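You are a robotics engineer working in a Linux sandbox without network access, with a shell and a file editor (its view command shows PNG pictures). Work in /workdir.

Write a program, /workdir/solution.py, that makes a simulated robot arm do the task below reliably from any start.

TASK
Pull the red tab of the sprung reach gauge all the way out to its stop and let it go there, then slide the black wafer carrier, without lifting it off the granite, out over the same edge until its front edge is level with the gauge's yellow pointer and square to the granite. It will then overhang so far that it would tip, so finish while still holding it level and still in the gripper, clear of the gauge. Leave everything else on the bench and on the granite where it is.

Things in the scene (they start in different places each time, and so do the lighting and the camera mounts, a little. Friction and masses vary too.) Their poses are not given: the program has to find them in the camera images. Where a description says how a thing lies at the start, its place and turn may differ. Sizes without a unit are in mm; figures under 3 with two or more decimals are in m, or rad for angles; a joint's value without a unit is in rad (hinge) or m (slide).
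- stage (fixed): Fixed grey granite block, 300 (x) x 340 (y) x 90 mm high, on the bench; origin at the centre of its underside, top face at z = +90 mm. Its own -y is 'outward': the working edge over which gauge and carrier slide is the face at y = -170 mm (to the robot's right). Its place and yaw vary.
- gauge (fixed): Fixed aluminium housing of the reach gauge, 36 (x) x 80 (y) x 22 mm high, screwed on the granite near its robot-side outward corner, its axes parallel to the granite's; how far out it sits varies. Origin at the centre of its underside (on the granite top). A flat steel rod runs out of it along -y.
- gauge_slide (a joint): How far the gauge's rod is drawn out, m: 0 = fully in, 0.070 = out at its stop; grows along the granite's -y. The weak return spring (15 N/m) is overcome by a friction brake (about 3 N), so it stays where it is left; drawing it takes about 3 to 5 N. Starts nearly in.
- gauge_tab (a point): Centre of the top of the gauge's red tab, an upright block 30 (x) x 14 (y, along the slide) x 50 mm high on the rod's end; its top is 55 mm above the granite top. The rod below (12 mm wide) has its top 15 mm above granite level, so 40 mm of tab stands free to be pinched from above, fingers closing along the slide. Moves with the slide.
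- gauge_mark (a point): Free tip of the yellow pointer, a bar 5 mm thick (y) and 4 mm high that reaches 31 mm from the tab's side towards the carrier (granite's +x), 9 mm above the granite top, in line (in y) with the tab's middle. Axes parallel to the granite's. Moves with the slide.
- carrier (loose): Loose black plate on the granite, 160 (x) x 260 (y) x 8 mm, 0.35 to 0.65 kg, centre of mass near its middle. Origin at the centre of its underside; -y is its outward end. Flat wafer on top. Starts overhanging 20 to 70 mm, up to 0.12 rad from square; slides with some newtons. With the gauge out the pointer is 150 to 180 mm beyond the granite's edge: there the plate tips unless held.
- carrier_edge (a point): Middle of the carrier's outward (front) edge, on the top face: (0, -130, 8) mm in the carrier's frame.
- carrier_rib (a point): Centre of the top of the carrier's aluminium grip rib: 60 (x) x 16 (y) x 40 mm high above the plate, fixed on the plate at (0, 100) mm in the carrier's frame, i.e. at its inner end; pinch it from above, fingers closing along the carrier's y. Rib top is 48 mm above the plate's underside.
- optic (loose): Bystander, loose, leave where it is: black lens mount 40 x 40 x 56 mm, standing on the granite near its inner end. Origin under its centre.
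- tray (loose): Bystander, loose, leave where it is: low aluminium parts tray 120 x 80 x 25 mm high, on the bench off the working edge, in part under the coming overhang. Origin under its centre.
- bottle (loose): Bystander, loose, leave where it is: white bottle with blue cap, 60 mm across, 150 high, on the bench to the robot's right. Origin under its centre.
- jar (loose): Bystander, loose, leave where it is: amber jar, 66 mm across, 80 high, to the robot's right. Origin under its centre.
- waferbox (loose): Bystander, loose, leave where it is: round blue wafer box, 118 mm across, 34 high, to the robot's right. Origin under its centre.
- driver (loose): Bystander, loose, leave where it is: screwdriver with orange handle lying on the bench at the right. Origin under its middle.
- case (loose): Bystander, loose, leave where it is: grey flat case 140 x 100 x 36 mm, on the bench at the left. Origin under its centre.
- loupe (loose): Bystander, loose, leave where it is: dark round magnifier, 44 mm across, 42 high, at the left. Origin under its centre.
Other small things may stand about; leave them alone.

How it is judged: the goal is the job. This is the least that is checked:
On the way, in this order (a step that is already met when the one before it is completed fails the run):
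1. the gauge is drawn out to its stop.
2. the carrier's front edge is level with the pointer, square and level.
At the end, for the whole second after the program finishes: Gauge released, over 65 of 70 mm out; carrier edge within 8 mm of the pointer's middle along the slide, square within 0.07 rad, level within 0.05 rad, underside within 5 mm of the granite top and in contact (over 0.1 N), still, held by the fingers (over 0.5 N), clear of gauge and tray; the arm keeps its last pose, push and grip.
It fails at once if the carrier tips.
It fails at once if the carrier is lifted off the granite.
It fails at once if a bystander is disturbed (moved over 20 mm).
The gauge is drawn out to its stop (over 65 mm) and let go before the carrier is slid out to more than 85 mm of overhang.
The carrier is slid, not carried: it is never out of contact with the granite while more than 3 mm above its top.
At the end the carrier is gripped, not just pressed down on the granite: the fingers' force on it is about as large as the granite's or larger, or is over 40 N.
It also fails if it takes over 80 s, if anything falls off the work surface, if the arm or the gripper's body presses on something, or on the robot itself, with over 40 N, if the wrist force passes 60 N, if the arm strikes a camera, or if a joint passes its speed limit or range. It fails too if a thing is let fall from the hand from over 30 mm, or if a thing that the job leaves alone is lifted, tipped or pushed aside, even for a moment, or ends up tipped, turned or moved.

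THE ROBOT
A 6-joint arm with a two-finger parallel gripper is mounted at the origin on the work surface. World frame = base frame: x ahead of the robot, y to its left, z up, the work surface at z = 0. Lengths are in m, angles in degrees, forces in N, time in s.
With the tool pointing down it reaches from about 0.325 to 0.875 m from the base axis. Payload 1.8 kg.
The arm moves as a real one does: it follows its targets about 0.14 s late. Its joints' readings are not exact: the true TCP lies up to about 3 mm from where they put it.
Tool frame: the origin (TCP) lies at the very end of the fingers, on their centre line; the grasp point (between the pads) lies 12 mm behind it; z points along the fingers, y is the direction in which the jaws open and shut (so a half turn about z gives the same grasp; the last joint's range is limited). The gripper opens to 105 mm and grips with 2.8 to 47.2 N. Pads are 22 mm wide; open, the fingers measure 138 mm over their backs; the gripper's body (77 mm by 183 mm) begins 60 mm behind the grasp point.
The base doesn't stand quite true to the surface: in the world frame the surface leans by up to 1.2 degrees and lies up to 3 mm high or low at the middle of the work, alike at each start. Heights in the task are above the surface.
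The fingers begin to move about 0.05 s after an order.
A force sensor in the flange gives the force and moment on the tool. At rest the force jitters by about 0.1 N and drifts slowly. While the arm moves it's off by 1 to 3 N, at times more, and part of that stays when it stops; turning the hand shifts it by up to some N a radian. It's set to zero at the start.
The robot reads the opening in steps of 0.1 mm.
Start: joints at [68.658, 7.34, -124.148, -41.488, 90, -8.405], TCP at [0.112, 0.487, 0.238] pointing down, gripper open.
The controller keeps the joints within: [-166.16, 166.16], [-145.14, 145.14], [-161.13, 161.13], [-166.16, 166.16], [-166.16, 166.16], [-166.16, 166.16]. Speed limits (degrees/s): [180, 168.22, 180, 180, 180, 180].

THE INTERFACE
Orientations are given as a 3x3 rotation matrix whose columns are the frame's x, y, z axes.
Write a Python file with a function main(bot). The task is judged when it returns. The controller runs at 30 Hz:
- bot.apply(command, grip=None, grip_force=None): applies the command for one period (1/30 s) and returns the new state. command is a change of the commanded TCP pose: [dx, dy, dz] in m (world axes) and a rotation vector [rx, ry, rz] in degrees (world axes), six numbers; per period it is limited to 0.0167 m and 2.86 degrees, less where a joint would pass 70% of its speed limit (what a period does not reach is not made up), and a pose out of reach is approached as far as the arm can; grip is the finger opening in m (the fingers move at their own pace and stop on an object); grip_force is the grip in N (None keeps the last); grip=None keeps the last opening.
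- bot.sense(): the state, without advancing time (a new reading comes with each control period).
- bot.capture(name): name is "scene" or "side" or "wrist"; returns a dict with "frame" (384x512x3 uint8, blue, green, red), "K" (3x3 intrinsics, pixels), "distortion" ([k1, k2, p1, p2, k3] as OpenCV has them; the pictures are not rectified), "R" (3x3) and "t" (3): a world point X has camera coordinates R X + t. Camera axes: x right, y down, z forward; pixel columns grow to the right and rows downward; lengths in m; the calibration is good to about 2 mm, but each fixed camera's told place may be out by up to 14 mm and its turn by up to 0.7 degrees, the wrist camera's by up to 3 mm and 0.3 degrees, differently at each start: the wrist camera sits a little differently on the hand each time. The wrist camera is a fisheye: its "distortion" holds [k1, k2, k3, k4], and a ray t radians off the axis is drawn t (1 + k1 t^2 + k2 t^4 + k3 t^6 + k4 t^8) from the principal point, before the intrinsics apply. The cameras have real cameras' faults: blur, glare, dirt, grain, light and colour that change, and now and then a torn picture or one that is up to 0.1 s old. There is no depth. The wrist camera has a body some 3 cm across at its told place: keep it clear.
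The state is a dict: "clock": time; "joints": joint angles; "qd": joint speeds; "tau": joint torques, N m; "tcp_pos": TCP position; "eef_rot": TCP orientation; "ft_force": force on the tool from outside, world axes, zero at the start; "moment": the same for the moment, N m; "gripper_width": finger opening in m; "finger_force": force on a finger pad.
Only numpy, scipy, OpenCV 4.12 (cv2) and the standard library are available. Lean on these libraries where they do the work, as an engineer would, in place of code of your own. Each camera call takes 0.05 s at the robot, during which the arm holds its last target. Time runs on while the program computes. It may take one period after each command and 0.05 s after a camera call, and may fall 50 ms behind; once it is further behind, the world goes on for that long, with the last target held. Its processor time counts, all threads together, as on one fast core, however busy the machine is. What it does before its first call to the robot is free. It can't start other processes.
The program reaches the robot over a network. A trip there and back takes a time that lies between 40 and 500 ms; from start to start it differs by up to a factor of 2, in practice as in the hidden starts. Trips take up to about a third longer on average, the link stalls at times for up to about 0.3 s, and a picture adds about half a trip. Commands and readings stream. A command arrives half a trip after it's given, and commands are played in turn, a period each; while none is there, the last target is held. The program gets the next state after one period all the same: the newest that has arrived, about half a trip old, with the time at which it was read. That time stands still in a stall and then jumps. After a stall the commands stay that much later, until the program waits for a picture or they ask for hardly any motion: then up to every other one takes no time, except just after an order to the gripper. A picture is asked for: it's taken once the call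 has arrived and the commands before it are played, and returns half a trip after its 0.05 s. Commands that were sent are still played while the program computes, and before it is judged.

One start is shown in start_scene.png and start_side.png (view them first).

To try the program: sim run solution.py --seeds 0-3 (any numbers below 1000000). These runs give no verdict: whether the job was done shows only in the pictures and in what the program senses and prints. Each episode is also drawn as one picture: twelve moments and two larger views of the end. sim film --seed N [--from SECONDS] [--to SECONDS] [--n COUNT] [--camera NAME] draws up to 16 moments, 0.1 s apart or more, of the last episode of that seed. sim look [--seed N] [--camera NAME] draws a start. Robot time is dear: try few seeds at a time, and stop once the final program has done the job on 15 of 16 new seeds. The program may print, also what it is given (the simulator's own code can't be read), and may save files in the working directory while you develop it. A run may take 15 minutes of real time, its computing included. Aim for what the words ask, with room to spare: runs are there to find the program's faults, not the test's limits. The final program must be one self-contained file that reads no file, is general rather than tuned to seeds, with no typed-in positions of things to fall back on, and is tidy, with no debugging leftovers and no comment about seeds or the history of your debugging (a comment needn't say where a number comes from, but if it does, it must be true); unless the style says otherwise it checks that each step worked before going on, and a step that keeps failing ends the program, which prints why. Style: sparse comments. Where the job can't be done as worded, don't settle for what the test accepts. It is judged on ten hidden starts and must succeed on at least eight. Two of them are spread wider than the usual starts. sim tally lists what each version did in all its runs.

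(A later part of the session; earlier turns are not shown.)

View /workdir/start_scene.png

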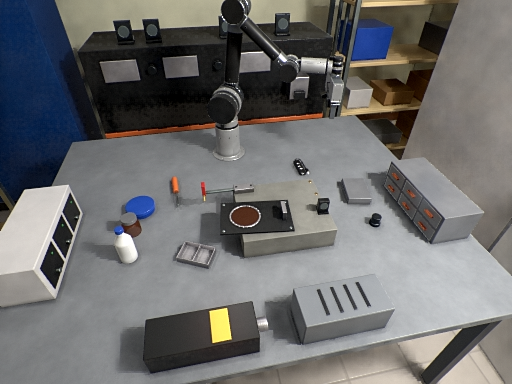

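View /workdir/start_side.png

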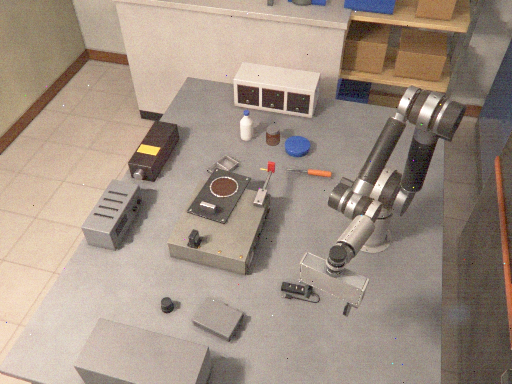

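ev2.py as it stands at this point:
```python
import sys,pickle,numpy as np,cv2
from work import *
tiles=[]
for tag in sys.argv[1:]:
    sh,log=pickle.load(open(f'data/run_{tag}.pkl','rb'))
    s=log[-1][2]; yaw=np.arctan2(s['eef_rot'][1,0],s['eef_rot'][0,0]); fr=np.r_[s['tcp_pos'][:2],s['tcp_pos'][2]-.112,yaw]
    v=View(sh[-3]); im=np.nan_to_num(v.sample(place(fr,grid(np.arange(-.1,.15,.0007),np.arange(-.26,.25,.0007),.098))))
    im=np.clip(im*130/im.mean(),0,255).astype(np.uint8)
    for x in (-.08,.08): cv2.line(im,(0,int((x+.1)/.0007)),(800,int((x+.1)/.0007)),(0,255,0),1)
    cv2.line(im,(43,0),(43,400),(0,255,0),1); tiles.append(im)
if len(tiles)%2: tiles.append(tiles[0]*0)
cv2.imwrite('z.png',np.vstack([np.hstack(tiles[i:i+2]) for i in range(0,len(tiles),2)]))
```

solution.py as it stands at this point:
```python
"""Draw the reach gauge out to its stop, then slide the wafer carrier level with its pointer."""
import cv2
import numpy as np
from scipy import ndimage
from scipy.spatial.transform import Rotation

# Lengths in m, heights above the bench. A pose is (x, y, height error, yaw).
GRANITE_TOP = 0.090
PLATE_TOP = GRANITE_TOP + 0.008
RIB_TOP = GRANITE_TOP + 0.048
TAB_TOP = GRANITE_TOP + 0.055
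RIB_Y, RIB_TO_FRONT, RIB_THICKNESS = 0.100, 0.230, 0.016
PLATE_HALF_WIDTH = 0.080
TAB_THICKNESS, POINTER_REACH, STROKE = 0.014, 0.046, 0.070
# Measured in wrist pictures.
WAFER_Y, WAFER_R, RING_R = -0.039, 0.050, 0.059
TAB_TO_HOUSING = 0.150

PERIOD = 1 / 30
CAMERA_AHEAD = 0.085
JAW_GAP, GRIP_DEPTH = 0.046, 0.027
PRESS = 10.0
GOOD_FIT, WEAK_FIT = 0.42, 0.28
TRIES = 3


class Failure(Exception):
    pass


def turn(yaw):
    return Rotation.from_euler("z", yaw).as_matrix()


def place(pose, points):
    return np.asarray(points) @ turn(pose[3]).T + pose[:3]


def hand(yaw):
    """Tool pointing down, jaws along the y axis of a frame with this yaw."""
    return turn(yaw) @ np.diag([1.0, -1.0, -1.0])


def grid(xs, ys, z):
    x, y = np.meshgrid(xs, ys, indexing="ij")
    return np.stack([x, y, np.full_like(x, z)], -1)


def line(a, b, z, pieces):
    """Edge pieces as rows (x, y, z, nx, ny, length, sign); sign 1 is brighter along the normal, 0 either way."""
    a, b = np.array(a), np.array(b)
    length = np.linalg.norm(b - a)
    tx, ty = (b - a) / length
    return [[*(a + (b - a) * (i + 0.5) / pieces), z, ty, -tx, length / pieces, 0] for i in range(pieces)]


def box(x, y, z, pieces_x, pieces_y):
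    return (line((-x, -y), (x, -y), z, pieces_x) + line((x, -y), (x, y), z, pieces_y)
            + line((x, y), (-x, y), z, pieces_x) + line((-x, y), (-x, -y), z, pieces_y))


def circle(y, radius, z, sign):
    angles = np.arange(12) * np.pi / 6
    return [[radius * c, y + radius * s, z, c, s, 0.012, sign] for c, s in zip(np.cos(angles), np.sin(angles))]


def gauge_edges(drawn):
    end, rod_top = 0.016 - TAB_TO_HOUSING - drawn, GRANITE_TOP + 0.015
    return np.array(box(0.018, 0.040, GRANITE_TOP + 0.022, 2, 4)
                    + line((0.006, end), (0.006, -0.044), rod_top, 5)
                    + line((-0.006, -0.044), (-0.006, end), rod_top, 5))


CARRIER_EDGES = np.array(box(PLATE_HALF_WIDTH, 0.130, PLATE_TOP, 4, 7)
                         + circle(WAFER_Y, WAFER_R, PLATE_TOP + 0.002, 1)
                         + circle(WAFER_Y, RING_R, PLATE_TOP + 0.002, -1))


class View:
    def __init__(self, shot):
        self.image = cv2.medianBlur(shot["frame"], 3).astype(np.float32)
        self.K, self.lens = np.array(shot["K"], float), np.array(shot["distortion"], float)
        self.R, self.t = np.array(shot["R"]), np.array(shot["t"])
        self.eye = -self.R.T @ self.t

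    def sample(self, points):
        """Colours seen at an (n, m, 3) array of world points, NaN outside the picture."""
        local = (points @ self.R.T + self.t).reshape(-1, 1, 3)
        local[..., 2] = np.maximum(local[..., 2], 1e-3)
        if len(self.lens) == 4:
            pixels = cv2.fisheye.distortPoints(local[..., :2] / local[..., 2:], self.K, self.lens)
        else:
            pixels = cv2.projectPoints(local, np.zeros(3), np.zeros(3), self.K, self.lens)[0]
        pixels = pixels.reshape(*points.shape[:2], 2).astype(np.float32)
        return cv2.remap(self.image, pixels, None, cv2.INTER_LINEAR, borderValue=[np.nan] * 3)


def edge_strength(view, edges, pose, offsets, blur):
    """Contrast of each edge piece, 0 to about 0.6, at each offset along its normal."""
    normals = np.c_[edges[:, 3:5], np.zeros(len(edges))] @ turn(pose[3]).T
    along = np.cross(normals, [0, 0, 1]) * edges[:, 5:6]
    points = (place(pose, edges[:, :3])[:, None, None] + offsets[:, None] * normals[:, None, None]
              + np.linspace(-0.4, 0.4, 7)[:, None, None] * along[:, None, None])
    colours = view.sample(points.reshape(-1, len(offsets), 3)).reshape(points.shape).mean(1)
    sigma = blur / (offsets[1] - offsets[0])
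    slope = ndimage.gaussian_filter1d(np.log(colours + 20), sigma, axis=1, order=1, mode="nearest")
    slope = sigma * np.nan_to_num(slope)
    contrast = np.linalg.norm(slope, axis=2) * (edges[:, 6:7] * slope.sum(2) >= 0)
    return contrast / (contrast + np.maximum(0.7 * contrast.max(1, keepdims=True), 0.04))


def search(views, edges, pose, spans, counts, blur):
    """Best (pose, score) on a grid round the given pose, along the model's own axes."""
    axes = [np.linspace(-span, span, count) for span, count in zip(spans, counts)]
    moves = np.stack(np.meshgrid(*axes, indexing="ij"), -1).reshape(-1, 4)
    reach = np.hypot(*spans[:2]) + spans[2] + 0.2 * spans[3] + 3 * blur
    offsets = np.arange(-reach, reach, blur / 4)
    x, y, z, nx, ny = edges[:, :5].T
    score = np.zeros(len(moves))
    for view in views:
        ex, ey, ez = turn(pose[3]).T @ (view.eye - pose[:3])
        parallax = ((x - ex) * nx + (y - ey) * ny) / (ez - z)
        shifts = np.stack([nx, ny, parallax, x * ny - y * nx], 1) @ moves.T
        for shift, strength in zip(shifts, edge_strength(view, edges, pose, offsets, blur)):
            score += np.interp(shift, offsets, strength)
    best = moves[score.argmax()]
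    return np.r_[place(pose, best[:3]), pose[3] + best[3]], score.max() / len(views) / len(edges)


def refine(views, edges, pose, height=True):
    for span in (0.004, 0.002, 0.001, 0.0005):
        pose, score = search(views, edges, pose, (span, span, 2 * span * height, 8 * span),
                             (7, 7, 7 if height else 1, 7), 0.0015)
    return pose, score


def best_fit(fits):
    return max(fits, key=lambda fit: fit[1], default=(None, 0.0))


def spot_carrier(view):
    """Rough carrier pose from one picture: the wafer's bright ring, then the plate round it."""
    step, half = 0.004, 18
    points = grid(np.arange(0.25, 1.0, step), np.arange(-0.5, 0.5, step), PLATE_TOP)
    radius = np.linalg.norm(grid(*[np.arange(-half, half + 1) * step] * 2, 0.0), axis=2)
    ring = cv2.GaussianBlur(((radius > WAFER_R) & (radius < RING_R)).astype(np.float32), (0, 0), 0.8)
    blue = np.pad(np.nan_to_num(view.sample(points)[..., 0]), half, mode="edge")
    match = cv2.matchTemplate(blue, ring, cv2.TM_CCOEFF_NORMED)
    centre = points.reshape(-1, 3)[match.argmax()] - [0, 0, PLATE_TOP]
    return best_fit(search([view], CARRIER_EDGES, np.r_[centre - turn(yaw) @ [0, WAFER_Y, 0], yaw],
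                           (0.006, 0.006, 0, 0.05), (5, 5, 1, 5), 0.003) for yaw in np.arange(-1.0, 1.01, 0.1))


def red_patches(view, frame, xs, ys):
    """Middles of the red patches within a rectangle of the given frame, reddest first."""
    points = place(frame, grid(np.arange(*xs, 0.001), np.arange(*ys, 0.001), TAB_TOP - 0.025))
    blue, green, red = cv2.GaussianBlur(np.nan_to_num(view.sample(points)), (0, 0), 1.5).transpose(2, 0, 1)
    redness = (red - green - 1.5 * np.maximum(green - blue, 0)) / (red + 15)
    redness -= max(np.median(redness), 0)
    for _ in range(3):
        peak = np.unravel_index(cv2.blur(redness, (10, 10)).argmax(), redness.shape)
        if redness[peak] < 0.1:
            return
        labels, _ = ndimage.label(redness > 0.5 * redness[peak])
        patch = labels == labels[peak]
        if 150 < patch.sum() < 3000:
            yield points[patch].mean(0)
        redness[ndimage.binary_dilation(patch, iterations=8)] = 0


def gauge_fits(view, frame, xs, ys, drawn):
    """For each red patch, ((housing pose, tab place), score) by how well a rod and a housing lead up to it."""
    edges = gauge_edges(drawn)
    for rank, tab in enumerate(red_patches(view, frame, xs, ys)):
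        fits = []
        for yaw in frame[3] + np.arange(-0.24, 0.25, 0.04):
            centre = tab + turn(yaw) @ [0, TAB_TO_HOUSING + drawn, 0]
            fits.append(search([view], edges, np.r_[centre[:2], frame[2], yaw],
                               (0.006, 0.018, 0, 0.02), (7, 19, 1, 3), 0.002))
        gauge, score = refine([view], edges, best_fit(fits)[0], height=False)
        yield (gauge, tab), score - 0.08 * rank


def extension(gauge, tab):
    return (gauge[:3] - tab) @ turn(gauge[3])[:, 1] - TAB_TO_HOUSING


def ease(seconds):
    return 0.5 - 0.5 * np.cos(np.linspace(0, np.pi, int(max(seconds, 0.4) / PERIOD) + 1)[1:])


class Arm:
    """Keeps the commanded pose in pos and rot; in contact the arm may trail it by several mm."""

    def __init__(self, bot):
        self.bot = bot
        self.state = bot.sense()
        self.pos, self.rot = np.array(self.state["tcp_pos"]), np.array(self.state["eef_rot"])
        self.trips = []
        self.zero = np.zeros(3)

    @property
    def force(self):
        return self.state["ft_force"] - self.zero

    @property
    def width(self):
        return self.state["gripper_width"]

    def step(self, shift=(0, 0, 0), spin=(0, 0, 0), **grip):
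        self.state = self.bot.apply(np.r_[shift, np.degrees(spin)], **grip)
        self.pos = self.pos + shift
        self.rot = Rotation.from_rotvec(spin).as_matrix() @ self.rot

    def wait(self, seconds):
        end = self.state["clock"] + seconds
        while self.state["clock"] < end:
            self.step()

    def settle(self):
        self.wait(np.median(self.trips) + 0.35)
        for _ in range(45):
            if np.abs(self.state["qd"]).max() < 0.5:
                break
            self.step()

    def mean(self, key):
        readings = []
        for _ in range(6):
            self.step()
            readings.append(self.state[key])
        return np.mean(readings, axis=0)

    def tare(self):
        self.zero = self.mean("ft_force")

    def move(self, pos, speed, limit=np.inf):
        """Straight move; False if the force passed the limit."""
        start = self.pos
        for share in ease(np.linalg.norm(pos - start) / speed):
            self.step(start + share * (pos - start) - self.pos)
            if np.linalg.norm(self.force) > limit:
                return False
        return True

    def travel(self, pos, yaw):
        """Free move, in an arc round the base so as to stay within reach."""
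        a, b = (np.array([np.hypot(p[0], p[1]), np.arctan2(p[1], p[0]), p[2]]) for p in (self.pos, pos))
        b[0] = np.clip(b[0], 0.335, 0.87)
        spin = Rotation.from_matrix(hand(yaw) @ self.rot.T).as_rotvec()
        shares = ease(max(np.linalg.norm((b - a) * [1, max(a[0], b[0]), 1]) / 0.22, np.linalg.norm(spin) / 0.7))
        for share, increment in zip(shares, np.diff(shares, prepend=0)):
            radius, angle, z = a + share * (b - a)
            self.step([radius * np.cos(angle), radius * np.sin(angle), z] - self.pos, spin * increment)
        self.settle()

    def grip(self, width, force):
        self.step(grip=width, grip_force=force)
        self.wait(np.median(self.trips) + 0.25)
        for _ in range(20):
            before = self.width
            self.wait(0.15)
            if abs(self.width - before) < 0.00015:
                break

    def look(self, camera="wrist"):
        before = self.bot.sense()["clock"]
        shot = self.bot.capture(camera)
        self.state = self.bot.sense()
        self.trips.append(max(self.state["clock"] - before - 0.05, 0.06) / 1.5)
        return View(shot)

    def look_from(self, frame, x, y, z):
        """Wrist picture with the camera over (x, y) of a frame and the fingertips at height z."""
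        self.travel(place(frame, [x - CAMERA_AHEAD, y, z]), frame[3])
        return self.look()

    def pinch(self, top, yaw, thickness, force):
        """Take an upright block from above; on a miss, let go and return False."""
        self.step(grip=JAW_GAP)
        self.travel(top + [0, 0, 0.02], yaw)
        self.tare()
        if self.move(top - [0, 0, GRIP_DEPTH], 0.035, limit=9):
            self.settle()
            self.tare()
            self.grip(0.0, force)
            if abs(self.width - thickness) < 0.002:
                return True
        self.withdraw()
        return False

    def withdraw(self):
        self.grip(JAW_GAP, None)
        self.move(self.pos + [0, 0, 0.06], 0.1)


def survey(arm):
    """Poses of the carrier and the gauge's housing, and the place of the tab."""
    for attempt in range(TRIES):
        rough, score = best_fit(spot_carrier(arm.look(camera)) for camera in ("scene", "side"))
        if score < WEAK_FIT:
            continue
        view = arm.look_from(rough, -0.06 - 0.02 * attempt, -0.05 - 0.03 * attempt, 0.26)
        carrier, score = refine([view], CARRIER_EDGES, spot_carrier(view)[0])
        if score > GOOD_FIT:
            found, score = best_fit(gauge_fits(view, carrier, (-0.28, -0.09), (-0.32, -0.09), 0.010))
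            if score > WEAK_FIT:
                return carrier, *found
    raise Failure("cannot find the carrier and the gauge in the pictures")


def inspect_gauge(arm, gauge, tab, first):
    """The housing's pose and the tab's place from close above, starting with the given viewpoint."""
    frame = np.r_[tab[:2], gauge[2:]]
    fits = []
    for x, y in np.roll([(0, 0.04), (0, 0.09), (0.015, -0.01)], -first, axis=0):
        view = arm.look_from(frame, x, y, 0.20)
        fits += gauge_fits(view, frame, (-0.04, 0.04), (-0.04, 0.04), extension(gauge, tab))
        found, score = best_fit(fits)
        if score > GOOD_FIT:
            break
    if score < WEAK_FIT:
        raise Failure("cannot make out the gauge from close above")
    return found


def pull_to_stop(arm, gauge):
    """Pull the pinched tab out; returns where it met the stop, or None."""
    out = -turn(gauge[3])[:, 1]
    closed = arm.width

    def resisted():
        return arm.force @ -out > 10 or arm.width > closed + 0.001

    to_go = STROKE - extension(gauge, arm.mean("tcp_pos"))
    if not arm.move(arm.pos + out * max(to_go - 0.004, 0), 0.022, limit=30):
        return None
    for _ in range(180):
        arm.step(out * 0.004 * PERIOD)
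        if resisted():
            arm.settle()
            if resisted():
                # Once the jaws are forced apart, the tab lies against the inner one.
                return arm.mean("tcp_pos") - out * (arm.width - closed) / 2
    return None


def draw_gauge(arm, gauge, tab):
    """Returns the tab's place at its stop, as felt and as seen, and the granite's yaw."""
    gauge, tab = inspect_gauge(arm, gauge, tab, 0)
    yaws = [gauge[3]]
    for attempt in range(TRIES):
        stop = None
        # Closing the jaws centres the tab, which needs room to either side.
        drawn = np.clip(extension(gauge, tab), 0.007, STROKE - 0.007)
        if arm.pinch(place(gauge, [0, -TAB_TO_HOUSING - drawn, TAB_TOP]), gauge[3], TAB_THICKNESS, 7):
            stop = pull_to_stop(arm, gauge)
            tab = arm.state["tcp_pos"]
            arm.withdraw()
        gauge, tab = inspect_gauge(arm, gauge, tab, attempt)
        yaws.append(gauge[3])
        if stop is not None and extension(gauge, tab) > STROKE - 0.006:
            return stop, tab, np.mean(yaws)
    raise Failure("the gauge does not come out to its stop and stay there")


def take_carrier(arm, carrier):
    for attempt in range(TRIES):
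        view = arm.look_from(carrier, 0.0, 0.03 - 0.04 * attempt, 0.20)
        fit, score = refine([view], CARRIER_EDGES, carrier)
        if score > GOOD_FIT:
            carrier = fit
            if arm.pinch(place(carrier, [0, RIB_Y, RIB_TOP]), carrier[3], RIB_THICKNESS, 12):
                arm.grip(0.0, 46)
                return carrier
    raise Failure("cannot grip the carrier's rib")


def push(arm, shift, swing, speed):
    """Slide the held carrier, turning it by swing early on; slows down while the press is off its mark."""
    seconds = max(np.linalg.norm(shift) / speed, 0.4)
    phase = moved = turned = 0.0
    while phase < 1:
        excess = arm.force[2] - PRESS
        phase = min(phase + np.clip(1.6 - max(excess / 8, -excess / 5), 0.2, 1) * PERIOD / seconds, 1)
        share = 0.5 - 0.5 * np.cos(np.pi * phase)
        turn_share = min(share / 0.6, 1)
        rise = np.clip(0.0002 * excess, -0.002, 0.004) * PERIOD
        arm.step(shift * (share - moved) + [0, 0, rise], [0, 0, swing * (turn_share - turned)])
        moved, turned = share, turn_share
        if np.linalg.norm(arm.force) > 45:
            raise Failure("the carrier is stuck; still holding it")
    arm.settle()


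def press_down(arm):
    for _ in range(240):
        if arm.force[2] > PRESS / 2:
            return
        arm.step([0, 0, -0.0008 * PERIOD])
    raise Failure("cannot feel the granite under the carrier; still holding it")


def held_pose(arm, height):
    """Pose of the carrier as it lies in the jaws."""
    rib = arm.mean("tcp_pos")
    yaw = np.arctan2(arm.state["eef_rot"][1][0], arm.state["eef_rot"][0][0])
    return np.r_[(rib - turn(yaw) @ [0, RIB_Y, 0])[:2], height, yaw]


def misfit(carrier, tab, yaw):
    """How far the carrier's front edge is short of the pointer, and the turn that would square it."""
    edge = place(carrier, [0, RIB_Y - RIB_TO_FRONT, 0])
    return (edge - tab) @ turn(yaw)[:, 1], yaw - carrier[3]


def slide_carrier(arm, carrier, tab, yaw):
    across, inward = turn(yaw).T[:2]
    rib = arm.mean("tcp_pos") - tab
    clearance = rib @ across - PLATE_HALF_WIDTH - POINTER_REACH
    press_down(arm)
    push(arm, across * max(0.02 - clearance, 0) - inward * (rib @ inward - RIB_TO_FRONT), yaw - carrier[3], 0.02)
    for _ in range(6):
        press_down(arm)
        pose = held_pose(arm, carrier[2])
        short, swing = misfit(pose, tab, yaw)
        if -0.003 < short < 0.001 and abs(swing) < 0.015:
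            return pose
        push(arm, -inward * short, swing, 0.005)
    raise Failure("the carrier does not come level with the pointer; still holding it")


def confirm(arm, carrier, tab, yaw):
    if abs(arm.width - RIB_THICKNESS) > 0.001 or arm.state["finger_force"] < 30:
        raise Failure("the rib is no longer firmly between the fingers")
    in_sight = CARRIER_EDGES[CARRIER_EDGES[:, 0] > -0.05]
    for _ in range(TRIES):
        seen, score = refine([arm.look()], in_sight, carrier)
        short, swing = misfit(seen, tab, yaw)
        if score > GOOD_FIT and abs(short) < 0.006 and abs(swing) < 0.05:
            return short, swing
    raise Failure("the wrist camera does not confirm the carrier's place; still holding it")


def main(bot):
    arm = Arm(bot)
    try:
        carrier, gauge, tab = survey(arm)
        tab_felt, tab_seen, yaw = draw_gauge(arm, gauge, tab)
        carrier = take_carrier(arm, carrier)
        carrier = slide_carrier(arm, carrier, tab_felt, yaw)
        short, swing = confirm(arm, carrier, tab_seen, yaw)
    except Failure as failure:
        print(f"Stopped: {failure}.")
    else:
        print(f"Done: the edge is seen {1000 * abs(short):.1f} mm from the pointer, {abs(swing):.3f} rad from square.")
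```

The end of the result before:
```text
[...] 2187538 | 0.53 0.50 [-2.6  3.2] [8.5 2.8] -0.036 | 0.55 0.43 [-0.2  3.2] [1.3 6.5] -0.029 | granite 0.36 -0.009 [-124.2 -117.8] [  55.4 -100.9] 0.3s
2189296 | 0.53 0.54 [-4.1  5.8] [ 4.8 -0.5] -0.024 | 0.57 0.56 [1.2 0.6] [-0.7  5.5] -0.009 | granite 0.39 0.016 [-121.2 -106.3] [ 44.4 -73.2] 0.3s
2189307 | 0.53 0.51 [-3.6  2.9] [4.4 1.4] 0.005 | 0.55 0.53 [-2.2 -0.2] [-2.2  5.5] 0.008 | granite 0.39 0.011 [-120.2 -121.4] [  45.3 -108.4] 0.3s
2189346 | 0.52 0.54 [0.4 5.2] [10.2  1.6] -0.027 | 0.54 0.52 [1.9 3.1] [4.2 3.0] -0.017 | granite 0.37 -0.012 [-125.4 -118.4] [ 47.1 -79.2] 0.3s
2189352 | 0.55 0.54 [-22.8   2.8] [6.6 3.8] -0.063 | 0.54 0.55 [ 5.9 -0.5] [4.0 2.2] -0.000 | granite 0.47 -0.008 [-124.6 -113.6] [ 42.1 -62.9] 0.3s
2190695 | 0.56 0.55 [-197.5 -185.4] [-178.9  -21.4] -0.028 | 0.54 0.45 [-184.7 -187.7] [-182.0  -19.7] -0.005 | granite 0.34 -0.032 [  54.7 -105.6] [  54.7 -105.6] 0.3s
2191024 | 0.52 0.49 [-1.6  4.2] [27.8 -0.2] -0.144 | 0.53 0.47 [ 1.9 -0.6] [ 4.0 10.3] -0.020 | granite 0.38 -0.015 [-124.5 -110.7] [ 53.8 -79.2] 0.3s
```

```bash
cd /workdir; cat > off3.py <<'E'
import glob,pickle,numpy as np,cv2,time
from solution import *
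np.set_printoptions(precision=1,suppress=True,floatmode='fixed')
GR=np.array(box(.15,.17,GRANITE_TOP,8,9))
def ref(views,edges,pose,blur,height):
    for span in (0.006,0.004, 0.002, 0.001):
        pose, score = search(views, edges, pose, (span, span, 4 * span * height, 6 * span),(7, 7, 7 if height else 1, 7), blur)
    return pose,score
E=[]
for fn in sorted(glob.glob('data/run_*')):
    sh,log=pickle.load(open(fn,'rb')); out=fn[-11:-4]
    v=View(sh[2]); c,sc=refine([v],CARRIER_EDGES,spot_carrier(v)[0])
    f,s=best_fit(gauge_fits(v,c,(-.28,-.09),(-.32,-.09),.01))
    if s>.3: (g0,t0),_=best_fit(gauge_fits(View(sh[3]),np.r_[f[1][:2],f[0][2:]],(-.04,.04),(-.04,.04),extension(*f)))
    else: g0,t0=c,c[:3]
    G=turn(g0[3]);e=[]
    for k in (0,1,2):
        w=View(sh[k])
        if k<2:
          p,_=search([w],CARRIER_EDGES,c,(.04,.04,0,0),(27,27,1,1),.003); p,ps=ref([w],CARRIER_EDGES,p,.0025,False)
          d=(p-c)[:3]; w.t=w.t+w.R@d; w.eye=w.eye-d
        gr,s=best_fit(search([w],GR,np.r_[place(c,[0,-.085,0])+turn(y)@[-.045,.17,0],y],(.04,.04,0,.02),(21,21,1,3),.003) for y in c[3]+np.arange(-.18,.19,.06))
        gr,s=ref([w],GR,gr,.0025,False); e.append(gr[3]-g0[3])
        out+=f' | {s:.2f} {gr[3]-g0[3]:6.3f} {1e3*((g0-gr)[:3]@G)[:2]} tab {1e3*((t0-gr[:3])@turn(gr[3]))[0]:.0f}'
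    print(out); E.append(e)
print(1e3*np.mean(E,0),1e3*np.std(E,0))
E
python3 off3.py
```

```text
2175518 | 0.46 -0.003 [-119.6 -109.0] tab -120 | 0.48 -0.011 [-121.2 -109.7] tab -119 | 0.42 -0.005 [-122.9 -107.0] tab -123
2175567 | 0.42 -0.045 [-124.2  -92.9] tab -114 | 0.49 -0.019 [-124.1 -118.3] tab -120 | 0.47 -0.007 [-125.3 -117.6] tab -125
2178955 | 0.40 -0.036 [-120.2 -109.8] tab -111 | 0.42 -0.012 [-121.1 -127.8] tab -119 | 0.45 -0.002 [-122.5 -118.1] tab -123
2178998 | 0.50 -0.003 [-124.2 -117.8] tab -124 | 0.45 -0.021 [-119.0 -119.6] tab -114 | 0.47  0.007 [-122.6 -119.9] tab -125
2179021 | 0.46 -0.005 [-119.4 -109.3] tab -119 | 0.48 -0.011 [-121.0 -110.0] tab -119 | 0.40  0.007 [-122.9 -110.0] tab -126
2179070 | 0.48 -0.009 [-126.2 -121.5] tab -125 | 0.47 -0.019 [-109.0 -116.2] tab -105 | 0.37 -0.085 [-114.9 -129.6] tab -91
2184796 | 0.43 -0.017 [-125.6 -122.2] tab -122 | 0.48 -0.017 [-123.6 -124.0] tab -120 | 0.46 -0.001 [-124.6 -123.0] tab -125
2185590 | 0.45  0.007 [-119.2 -113.5] tab -120 | 0.44  0.011 [-117.7 -117.1] tab -119 | 0.37 -0.199 [-124.9 -154.7] tab -59
2186256 | 0.43 -0.009 [-123.3 -112.5] tab -122 | 0.44 -0.019 [-123.3 -111.9] tab -119 | 0.49  0.003 [-123.0 -114.5] tab -125
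2186863 | 0.40 -0.048 [-126.5 -115.0] tab -111 | 0.41 -0.008 [-101.1 -105.4] tab -97 | 0.47  0.014 [-121.0 -107.0] tab -123
2187203 | 0.31  0.035 [-103.1 -101.5] tab -115 | 0.43 -0.047 [-119.9 -105.4] tab -110 | 0.47 -0.021 [-125.2 -103.4] tab -122
2187538 | 0.42 -0.021 [-122.4 -111.6] tab -118 | 0.43  0.003 [-109.9 -118.4] tab -112 | 0.41  0.001 [-124.0 -115.2] tab -125
2189296 | 0.39 -0.016 [-119.5  -78.3] tab -116 | 0.44 -0.000 [-120.2 -108.3] tab -121 | 0.37 -0.082 [-112.1 -121.5] tab -89
2189307 | 0.46  0.010 [-120.3 -118.4] tab -123 | 0.44  0.006 [-118.2 -123.7] tab -120 | 0.40  0.102 [ -89.9 -120.2] tab -119
2189346 | 0.41 -0.026 [-124.0 -117.1] tab -118 | 0.45 -0.018 [-124.3 -127.4] tab -121 | 0.40 -0.006 [-126.0 -118.1] tab -126
2189352 | 0.47 -0.025 [-126.5 -113.9] tab -121 | 0.54 -0.005 [-123.2 -113.4] tab -123 | 0.49 -0.005 [-124.3 -114.2] tab -124
2190695 | 0.49 -0.030 [  53.0 -105.7] tab 56 | 0.51 -0.030 [  55.3 -105.3] tab 58 | 0.20  0.162 [105.9 -63.1] tab 94
2191024 | 0.47 -0.013 [-122.9 -110.4] tab -120 | 0.46 -0.035 [-115.4 -112.2] tab -107 | 0.36 -0.049 [-119.2 -114.3] tab -107
[-14.0 -13.9  -9.1] [19.7 14.0 71.5]
```

```bash
cd /workdir; cp work.py work_v1.py; python3 - <<'E'
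s=open('work.py').read()
s=s.replace("import cv2\n","from itertools import product\n\nimport cv2\n",1)
s=s.replace("TAB_TO_HOUSING = 0.150\n","TAB_TO_HOUSING, ROD_X = 0.150, -0.124\n")
s=s.replace("GOOD_FIT, WEAK_FIT = 0.42, 0.28","GOOD_FIT, WEAK_FIT = 0.42, 0.30")
s=s.replace('''CARRIER_EDGES = np''','''GRANITE_EDGES = np.array(box(0.150, 0.170, GRANITE_TOP, 8, 9))
CARRIER_EDGES = np''',1)
s=s.replace('''def refine(views, edges, pose, height=True):''','''def refine(views, edges, pose, height=True, blur=0.0015):''').replace("(7, 7, 7 if height else 1, 7), 0.0015)","(7, 7, 7 if height else 1, 7), blur)")
s=s.replace('''def extension(gauge''','''def register(view, carrier):
    """Correct a fixed camera's told pose so that it sees the carrier where the wrist camera does."""
    seen, _ = search([view], CARRIER_EDGES, carrier, (0.04, 0.04, 0, 0), (27, 27, 1, 1), 0.003)
    seen, _ = refine([view], CARRIER_EDGES, seen, height=False, blur=0.0025)
    rotation = view.R @ turn(seen[3] - carrier[3])
    view.R, view.t = rotation, view.t + view.R @ seen[:3] - rotation @ carrier[:3]


def gauge_from_afar(views, carrier, drawn):
    """(housing pose, tab place) from the two fixed cameras, or None; coarser than from the wrist."""
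    for view in views:
        register(view, carrier)
    granite, _ = best_fit(search(views, GRANITE_EDGES, np.r_[place(carrier, [-0.045, 0.085, 0]), yaw],
                                 (0.05, 0.045, 0, 0.02), (26, 23, 1, 3), 0.003)
                          for yaw in carrier[3] + np.arange(-0.18, 0.19, 0.06))
    granite, score = refine(views, GRANITE_EDGES, granite, height=False, blur=0.0025)
    axis = np.r_[place(granite, [ROD_X, -0.115, 0]), granite[3]]
    gauge, _ = search(views, gauge_edges(drawn), axis, (0, 0.025, 0, 0), (1, 51, 1, 1), 0.0025)
    pairs = product(*(red_patches(view, gauge, (-0.06, 0.06), (-0.27, -0.11)) for view in views))
    pair, closeness = best_fit(((a, b), -np.linalg.norm(a - b)) for a, b in pairs)
    print("afar", granite, score, closeness)  # DEV
    if score < WEAK_FIT or pair is None or closeness < -0.035:
        return None
    return gauge, np.mean(pair, axis=0)


def extension(gauge''',1)
s=s.replace('''        self.eye = -self.R.T @ self.t
''','').replace("(view.eye - pose[:3])","(-view.R.T @ view.t - pose[:3])")
open('work.py','w').write(s)
E
grep -v '# DEV' work.py > cand.py
cat > off4.py <<'E'
import glob,pickle,numpy as np,cv2,time
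from cand import *
np.set_printoptions(precision=1,suppress=True,floatmode='fixed')
E=[]
for fn in sorted(glob.glob('data/run_*')):
    sh,log=pickle.load(open(fn,'rb')); out=fn[-11:-4]
    v=View(sh[2]); c,sc=refine([v],CARRIER_EDGES,spot_carrier(v)[0])
    f,s=best_fit(gauge_fits(v,c,(-.28,-.09),(-.32,-.09),.01))
    if s>.3: (g0,t0),_=best_fit(gauge_fits(View(sh[3]),np.r_[f[1][:2],f[0][2:]],(-.04,.04),(-.04,.04),extension(*f)))
    else: g0,t0=c,c[:3]
    G=turn(g0[3]);t=time.time()
    r=gauge_from_afar([View(x) for x in sh[:2]],c,.01)
    if r is None: print(out,None); continue
    g,tab=r
    out+=f' yaw {g[3]-g0[3]:6.3f} housing {1e3*((g-g0)[:3]@G)[:2]} tab {1e3*((tab-t0)@G)[:2]} ext {1e3*(extension(g,tab)-extension(g0,t0)):.1f} {time.time()-t:.1f}s'
    if s>.3:
        E.append(g[3]-g0[3]); st=log[-1][2]; yaw=np.arctan2(st['eef_rot'][1,0],st['eef_rot'][0,0]); p=np.r_[(st['tcp_pos']-turn(yaw)@[0,.1,0])[:2],st['tcp_pos'][2]-.112,yaw]
        w=View([x for x in sh if x['name']=='wrist'][-1]);C=CARRIER_EDGES
        for M,h in ((C,True),(C[C[:,0]>-.05],False),(C[(C[:,0]>-.05)&(C[:,6]==0)],False),(C[(C[:,0]>-.07)&(C[:,6]==0)],True)):
            q,s=refine([w],M,p,h); out+=' | %.2f %5.1f %6.3f'%(s,1e3*((place(q,[0,-.13,0])-place(p,[0,-.13,0]))@G)[1],q[3]-yaw)
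    print(out)
print(np.mean(E),np.std(E))
E
python3 off4.py
```

```text
2175518 yaw  0.004 housing [-3.8 -4.7] tab [2.7 2.4] ext -7.1 1.9s | 0.55  -1.7 -0.008 | 0.55  -2.3 -0.003 | 0.58  -0.7 -0.003 | 0.58  -0.2 -0.004
2175567 yaw -0.017 housing [-2.8  1.7] tab [3.6 3.1] ext -1.5 0.7s | 0.55   0.7 -0.011 | 0.55   0.0 -0.005 | 0.58   2.0 -0.011 | 0.56   1.7 -0.005
2178955 yaw -0.020 housing [-5.7 12.1] tab [1.5 2.2] ext 9.8 1.1s | 0.54  -1.1 -0.013 | 0.56  -1.3 -0.005 | 0.58   0.3 -0.008 | 0.58   0.3 -0.009
2178998 yaw  0.001 housing [-2.3  5.8] tab [0.2 2.6] ext 3.2 0.8s | 0.52  -2.5 -0.013 | 0.52  -5.6 -0.019 | 0.54  -4.3 -0.016 | 0.58  -1.0 -0.009
2179021 yaw  0.003 housing [-4.1 -3.9] tab [2.6 3.5] ext -7.3 0.9s | 0.56  -1.7 -0.005 | 0.56  -1.7 -0.003 | 0.58  -0.3  0.000 | 0.58  -0.2 -0.003
2179070 yaw -0.020 housing [-17.7   3.8] tab [5.9 2.7] ext 0.6 1.2s | 0.51  -0.8 -0.017 | 0.53  -1.0 -0.005 | 0.57   1.3 -0.011 | 0.58   0.5 -0.009
2184796 yaw -0.005 housing [-2.1  8.1] tab [2.0 1.5] ext 6.6 0.7s | 0.55  -2.2 -0.004 | 0.57  -1.7 -0.008 | 0.58   0.0 -0.011 | 0.56  -1.5 -0.005
2185590 yaw  0.039 housing [-2.6  3.7] tab [ 3.2 -0.9] ext 4.7 0.8s | 0.50  -3.1  0.031 | 0.52  -1.7 -0.027 | 0.55   1.7 -0.027 | 0.56   0.9 -0.024
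2186256 yaw  0.008 housing [-0.9  0.1] tab [2.0 1.1] ext -1.0 0.9s | 0.48  -3.8  0.008 | 0.50  -3.7  0.003 | 0.56  -1.7 -0.011 | 0.54  -2.3 -0.007
2186863 yaw  0.003 housing [0.4 4.7] tab [6.6 4.8] ext -0.1 0.8s | 0.54  -0.5 -0.001 | 0.55  -0.7 -0.005 | 0.59   1.0 -0.005 | 0.59   1.0 -0.004
2187203 yaw -0.019 housing [-8.2 -2.7] tab [ 7.8 -3.1] ext 0.1 0.9s | 0.55  -3.0  0.008 | 0.56  -3.0  0.003 | 0.58  -1.2 -0.001 | 0.58  -1.5 -0.003
2187538 yaw -0.043 housing [-9.0  7.0] tab [ 4.3 -3.0] ext 9.3 0.8s | 0.56  -2.8 -0.013 | 0.56  -2.3 -0.013 | 0.58  -0.7 -0.013 | 0.58  -1.3 -0.012
2189296 yaw -0.004 housing [-5.8  9.5] tab [ 3.8 -0.4] ext 9.9 0.9s | 0.49  -1.3 -0.013 | 0.50  -1.7 -0.011 | 0.57   1.0 -0.016 | 0.57   0.5 -0.013
2189307 yaw  0.027 housing [-3.8 -1.6] tab [ 0.0 -1.3] ext -0.2 1.1s | 0.53  -1.8 -0.012 | 0.53  -0.3  0.008 | 0.56   1.7  0.005 | 0.56   1.8  0.004
2189346 yaw -0.024 housing [-2.1  2.2] tab [0.9 4.7] ext -2.5 0.8s | 0.54  -2.8 -0.013 | 0.56  -2.0 -0.016 | 0.57  -0.3 -0.016 | 0.57  -1.1 -0.015
2189352 yaw -0.019 housing [-1.3  3.1] tab [-8.4  1.9] ext 1.4 0.7s | 0.55  -1.0 -0.001 | 0.56  -1.0  0.000 | 0.58   0.7  0.000 | 0.56   0.8 -0.003
2190695 yaw -0.020 housing [-182.0  -20.4] tab [-188.7 -188.4] ext 168.1 0.7s
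2191024 yaw  0.012 housing [-2.8  1.6] tab [1.8 0.6] ext 1.1 0.6s | 0.44  -3.0  0.012 | 0.40  -5.2 -0.028 | 0.47  -6.0 -0.011 | 0.48  -1.7 -0.003
-0.0043921568627452 0.0193367932313537
```

```bash
cd /workdir; python3 - <<'E'
s=open('work.py').read()
s=s.replace('''    rotation = view.R @ turn(seen[3] - carrier[3])
    view.R, view.t = rotation, view.t + view.R @ seen[:3] - rotation @ carrier[:3]
''','''    view.t = view.t + view.R @ (seen - carrier)[:3]
''').replace("Correct a fixed camera's told pose","Correct a fixed camera's told place")
s=s.replace('''    """(housing pose, tab place) from the two fixed cameras, or None; coarser than from the wrist."""''','''    """The gauge from the two fixed cameras, or None; for when the wrist camera is dazzled."""''')
s=s.replace('''    return gauge, np.mean(pair, axis=0)
''','''    tab, across = np.mean(pair, axis=0), turn(gauge[3])[:, 0]
    gauge[:3] += across * ((tab - gauge[:3]) @ across) / 2
    return Gauge(gauge, tab, 0.018)
''')
s=s.replace("For each red patch, ((housing pose, tab place), score) by","For each red patch, (gauge, score) by")
s=s.replace("yield (gauge, tab), score","yield Gauge(gauge, tab, 0.006), score")
s=s.replace("round(extension(gauge, tab), 4)","round(Gauge(gauge, tab, 0).extension(tab), 4)")
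a=s.index('def extension(');b=s.index('def ease')
s=s[:a]+s[b:]
s=s.replace('''def hand(yaw)''','''class Gauge(NamedTuple):
    """A sighting: the housing's pose, the tab's place, and how far off the extension may read."""
    pose: np.ndarray
    tab: np.ndarray
    doubt: float

    def extension(self, tab):
        return (self.pose[:3] - tab) @ turn(self.pose[3])[:, 1] - TAB_TO_HOUSING


def hand(yaw)''')
g=s[s.index('class Gauge'):s.index('def hand(')]; s=s.replace(g,''); s=s.replace('def turn(yaw)',g+'def turn(yaw)')
s=s.replace("from itertools import product\n","from itertools import product\nfrom typing import NamedTuple\n")
s=s.replace("JAW_GAP, GRIP_DEPTH = 0.046","JAW_GAP, GRIP_DEPTH = 0.050")
s=s.replace('''        self.trips = []
''','''        self.home = self.pos, heading(self.rot)
        self.trips = []
''')
s=s.replace('''def grid(''','''def heading(rot):
    return np.arctan2(rot[1][0], rot[0][0])


def grid(''',1)
s=s.replace('''np.arctan2(arm.state["eef_rot"][1][0], arm.state["eef_rot"][0][0])''','heading(arm.state["eef_rot"])')
s=s.replace('''    def pinch(self''','''    def overview(self):
        """Pictures from the fixed cameras, with the arm out of their way."""
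        if np.linalg.norm(self.pos - self.home[0]) > 0.01:
            self.move(np.r_[self.pos[:2], 0.26], 0.15)
            self.travel(*self.home)
        return [self.look("scene"), self.look("side")]

    def pinch(self''')
a=s.index('def survey');b=s.index('def pull_to_stop')
s=s[:a]+'''def survey(arm):
    """The carrier's pose and a first sighting of the gauge."""
    for attempt in range(TRIES):
        views = arm.overview()
        rough, score = best_fit(spot_carrier(view) for view in views)
        print("rough", rough, score)  # DEV
        if score < WEAK_FIT:
            continue
        view = arm.look_from(rough, -0.06 - 0.02 * attempt, -0.05 - 0.03 * attempt, 0.26)
        carrier, score = refine([view], CARRIER_EDGES, spot_carrier(view)[0])
        print("carrier", carrier, score)  # DEV
        agreed = np.linalg.norm((carrier - rough)[:2]) < 0.05 and abs(carrier[3] - rough[3]) < 0.08
        if score > (WEAK_FIT if agreed else GOOD_FIT):
            gauge, score = best_fit(gauge_fits(view, carrier, (-0.28, -0.09), (-0.32, -0.09), 0.010))
            if score < GOOD_FIT:
                gauge = gauge_from_afar(views, carrier, 0.010)
            if gauge:
                return carrier, gauge
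    raise Failure("cannot find the carrier and the gauge in the pictures")


def inspect_gauge(arm, gauge, attempt):
    """The gauge from close above, or None; each attempt has viewpoints of its own."""
    frame = np.r_[gauge.tab[:2], gauge.pose[2:]]
    for y in (0.04, 0.09):
        view = arm.look_from(frame, 0.0, y - 0.025 * attempt, 0.20)
        seen, score = best_fit(gauge_fits(view, frame, (-0.04, 0.04), (-0.04, 0.04), gauge.extension(gauge.tab)))
        if score > GOOD_FIT:
            return seen
    return None


'''+s[b:]
s=s.replace("out = -turn(gauge[3])[:, 1]","out = -turn(gauge.pose[3])[:, 1]").replace('extension(gauge, arm.mean("tcp_pos"))','gauge.extension(arm.mean("tcp_pos"))').replace("arm.force @ turn(gauge[3])","arm.force @ turn(gauge.pose[3])").replace("range(180)","range(240)")
a=s.index('def draw_gauge');b=s.index('def take_carrier')
s=s[:a]+'''def draw_gauge(arm, gauge, carrier):
    """Returns the tab's place at its stop, as felt and as seen, and the granite's yaw."""
    gauge = inspect_gauge(arm, gauge, 0) or gauge
    sightings = [gauge]
    for attempt in range(TRIES):
        stop = None
        # Closing the jaws centres the tab, so aim a little towards the middle of its stroke.
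        drawn = gauge.extension(gauge.tab)
        aim = drawn + np.clip(np.clip(drawn, 0.007, STROKE - 0.007) - drawn, -0.005, 0.005)
        if arm.pinch(place(gauge.pose, [0, -TAB_TO_HOUSING - aim, TAB_TOP]), gauge.pose[3], TAB_THICKNESS, 7):
            stop = pull_to_stop(arm, gauge)
            gauge = gauge._replace(tab=arm.state["tcp_pos"])
            arm.withdraw()
        gauge = (inspect_gauge(arm, gauge, attempt)
                 or gauge_from_afar(arm.overview(), carrier, gauge.extension(gauge.tab)))
        if gauge is None:
            raise Failure("cannot see whether the gauge is out")
        sightings.append(gauge)
        print("after", sightings, gauge.extension(gauge.tab), stop)  # DEV
        if stop is not None and gauge.extension(gauge.tab) > STROKE - gauge.doubt:
            yaw = np.average([s.pose[3] for s in sightings], weights=[s.doubt ** -2 for s in sightings])
            return stop, gauge.tab, yaw
    raise Failure("the gauge does not come out to its stop and stay there")


'''+s[b:]
s=s.replace('''        if score > GOOD_FIT:
            carrier = fit''','''        if score > WEAK_FIT:
            carrier = fit''')
s=s.replace("in_sight = CARRIER_EDGES[CARRIER_EDGES[:, 0] > -0.05]","in_sight = PLATE_EDGES[PLATE_EDGES[:, 0] > -0.07]")
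s=s.replace("if score > GOOD_FIT and abs(short) < 0.006","if score > WEAK_FIT and abs(short) < 0.007")
a=s.index('CARRIER_EDGES = np');b=s.index('class View')
s=s[:a]+'''PLATE_EDGES = np.array(box(PLATE_HALF_WIDTH, 0.130, PLATE_TOP, 4, 7))
CARRIER_EDGES = np.vstack([PLATE_EDGES, circle(WAFER_Y, WAFER_R, PLATE_TOP + 0.002, 1),
                           circle(WAFER_Y, RING_R, PLATE_TOP + 0.002, -1)])


'''+s[b:]
s=s.replace("carrier, gauge, tab = survey(arm)","carrier, gauge = survey(arm)").replace("draw_gauge(arm, gauge, tab)\n        carrier","draw_gauge(arm, gauge, carrier)\n        carrier")
s=s.replace("# Measured in wrist pictures.","# Measured in pictures of the parts.")
open('work.py','w').write(s)
E
cat work.py rec.py > dev.py
# variant whose wrist camera never makes out the gauge, to exercise the fallback on ordinary starts
(cat work.py; echo; echo 'def gauge_fits(*a): return []'; cat rec.py) > blind.py
(sim run dev.py --seeds 5007; sim run blind.py --seeds 67;  sim run blind.py --seeds 4) | tee o4.txt; python3 ev.py $(grep record o4.txt | awk '{print $2}') 2>/dev/null; cp z.png z1.png; python3 ev2.py $(grep record o4.txt | awk '{print $2}')
```

View /workdir/z1.png

View /workdir/z.png

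```text
seed 5007: ran (58.27 s, 1.27 s of it while the program computed)
  peaks (forces smoothed over 0.04 s; joint_speed as a share of its limit): {'wrist_N': 20.41, 'joint_speed': 0.34}
  printed:
    rough [ 0.5857 -0.0788  0.      0.175 ] 0.5299739984617304
    carrier [ 0.5843 -0.0678 -0.001   0.1817] 0.41994571991855806
    gauge [ 0.3671 -0.1721 -0.001   0.4243] 0.07 [ 0.4336 -0.2898  0.119 ] -0.0154
    gauge [ 0.3439 -0.2335 -0.001   0.2817] 0.237 [ 0.369  -0.3727  0.119 ] -0.0093
    afar [ 0.5119  0.0258 -0.001   0.151 ] 0.5004931465007155 -0.011110914198086526
    gauge [ 0.4612 -0.1254 -0.001  -0.0957] 0.123 [ 0.4363 -0.2884  0.119 ] 0.0147
    to_go 0.05254702937302719 0.014058000000000001 [-0.3547 -1.817  -0.4369]
    stop [-7.0449 14.6554 12.1371] 0.015194000000000001 0.00921377834033732
    gauge [ 0.4601 -0.1275 -0.001   0.0203] 0.15 [ 0.4443 -0.3462  0.119 ] 0.0683
    afar [ 0.5115  0.0261 -0.001   0.1497] 0.49656739822535795 -0.010827624139897539
    after [Gauge(pose=array([ 0.4072, -0.1196, -0.001 ,  0.151 ]), tab=array([ 0.431 , -0.2857,  0.119 ]), doubt=0.018), Gauge(pose=array([ 0.4069, -0.1201, -0.001 ,  0.1497]), tab=array([ 0.4393, -0.3434,  0.119 ]), doubt=0.018)] 0.07565355803470461 [ 0.4445 -0.3466  0.1153]
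    take [ 0.5846 -0.0689 -0.0007  0.1763] 0.5116035799683037
    slide 0.05191293083104842 0.12380870432564686 -0.026000000000000023
    trim 0.007843889069955576 -0.008291164358452258 [-0.2501  3.9727  9.9306] 0.015762
    trim 2.6310257049358257e-05 2.3314638292387668e-05 [-0.4426  3.8881 10.1602] 0.015762
    Done: the edge is seen 6.4 mm from the pointer, 0.009 rad from square.
    record 2194362
seed 5007 drawn, picture: /workdir/pics/film_28_5007.png
1 run
seed 67: ran (54.87 s, 1.27 s of it while the program computed)
  peaks (forces smoothed over 0.04 s; joint_speed as a share of its limit): {'wrist_N': 19.65, 'joint_speed': 0.34}
  printed:
    rough [ 0.5695 -0.1112  0.      0.1   ] 0.5281404266924783
    carrier [ 0.5896 -0.1072  0.0017  0.1223] 0.5671409282218915
    afar [ 0.5281 -0.0139  0.0017  0.001 ] 0.4071192325014073 -0.0028451895254203896
    to_go 0.05981773871069254 0.014342 [-0.3531 -1.4725 -0.476 ]
    stop [ 7.8112 14.1267 10.135 ] 0.015336 0.005209416812037899
    afar [ 0.527  -0.0143  0.0017 -0.0137] 0.4005137735551669 -0.003891916147335654
    after [Gauge(pose=array([ 0.4097, -0.122 ,  0.0017,  0.001 ]), tab=array([ 0.4153, -0.2825,  0.1217]), doubt=0.018), Gauge(pose=array([ 0.4109, -0.1248,  0.0017, -0.0137]), tab=array([ 0.4172, -0.3502,  0.1217]), doubt=0.018)] 0.07535992637379055 [ 0.4119 -0.3516  0.1204]
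    take [ 0.5907 -0.1078  0.0013  0.117 ] 0.5577890086684869
    slide 0.03919038315422699 0.11484432119392238 -0.12333333333333332
    trim 0.007532876714533996 -0.008902311522304297 [-0.2148  3.902   9.745 ] 0.015762
    trim -3.690236084017095e-05 2.5697692658296044e-05 [0.5224 3.5487 9.2232] 0.015762
    Done: the edge is seen 2.4 mm from the pointer, 0.012 rad from square.
    record 2195254
seed 67 drawn, picture: /workdir/pics/film_29_67.png
1 run
seed 4: ran (56.5 s, 1.52 s of it while the program computed)
  peaks (forces smoothed over 0.04 s; joint_speed as a share of its limit): {'wrist_N': 28.37, 'joint_speed': 0.33}
  printed:
    rough [ 0.6432  0.1581  0.     -0.075 ] 0.543844899988938
    carrier [ 0.6534  0.1463  0.     -0.0737] 0.5728022265173991
    afar [ 0.6082  0.2158  0.     -0.0563] 0.43838293530808625 -0.00844971660124652
    to_go 0.053323479456504036 0.014058000000000001 [-0.0679 -1.1463  0.0146]
    stop [ 4.4422 14.0826  5.6594] 0.01562 0.0040701809471151845
    afar [ 0.6085  0.2161  0.     -0.0563] 0.4328082615948125 -0.009336773642283297
    after [Gauge(pose=array([ 0.4815,  0.1037,  0.    , -0.0563]), tab=array([ 0.4758, -0.0635,  0.12  ]), doubt=0.018), Gauge(pose=array([ 0.4822,  0.104 ,  0.    , -0.0563]), tab=array([ 0.4739, -0.1174,  0.12  ]), doubt=0.018)] 0.07154695531702765 [ 0.4679 -0.1192  0.1188]
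    take [ 0.6538  0.1451  0.     -0.0737] 0.5458808087711671
    slide 0.0464950157231499 0.14499705144383415 0.017333333333333333
    trim 0.008023872539037632 -0.008766497057844602 [-0.077   5.6304  9.3876] 0.015762
    trim -1.4592240857140983e-05 -0.0003740512611324978 [ 0.0322  5.4967 10.0797] 0.015762
    Done: the edge is seen 1.7 mm from the pointer, 0.010 rad from square.
    record 2196049
seed 4 drawn, picture: /workdir/pics/film_30_4.png
1 run
2194362 peak 21@23.7 slide from 44.3 fz 7.0..19.3 dz -0.1..0.3 tilt 0.008 | scene ptr-edge -0.1mm | side ptr-edge -5.5mm
2195254 peak 20@21.4 slide from 41.7 fz 5.5..18.9 dz -0.1..0.0 tilt 0.009 | scene ptr-edge -0.3mm | side ptr-edge -1.3mm
2196049 peak 31@43.7 slide from 39.4 fz -4.0..27.1 dz -0.3..0.0 tilt 0.015 | scene ptr-edge -2.2mm | side ptr-edge -5.4mm
```

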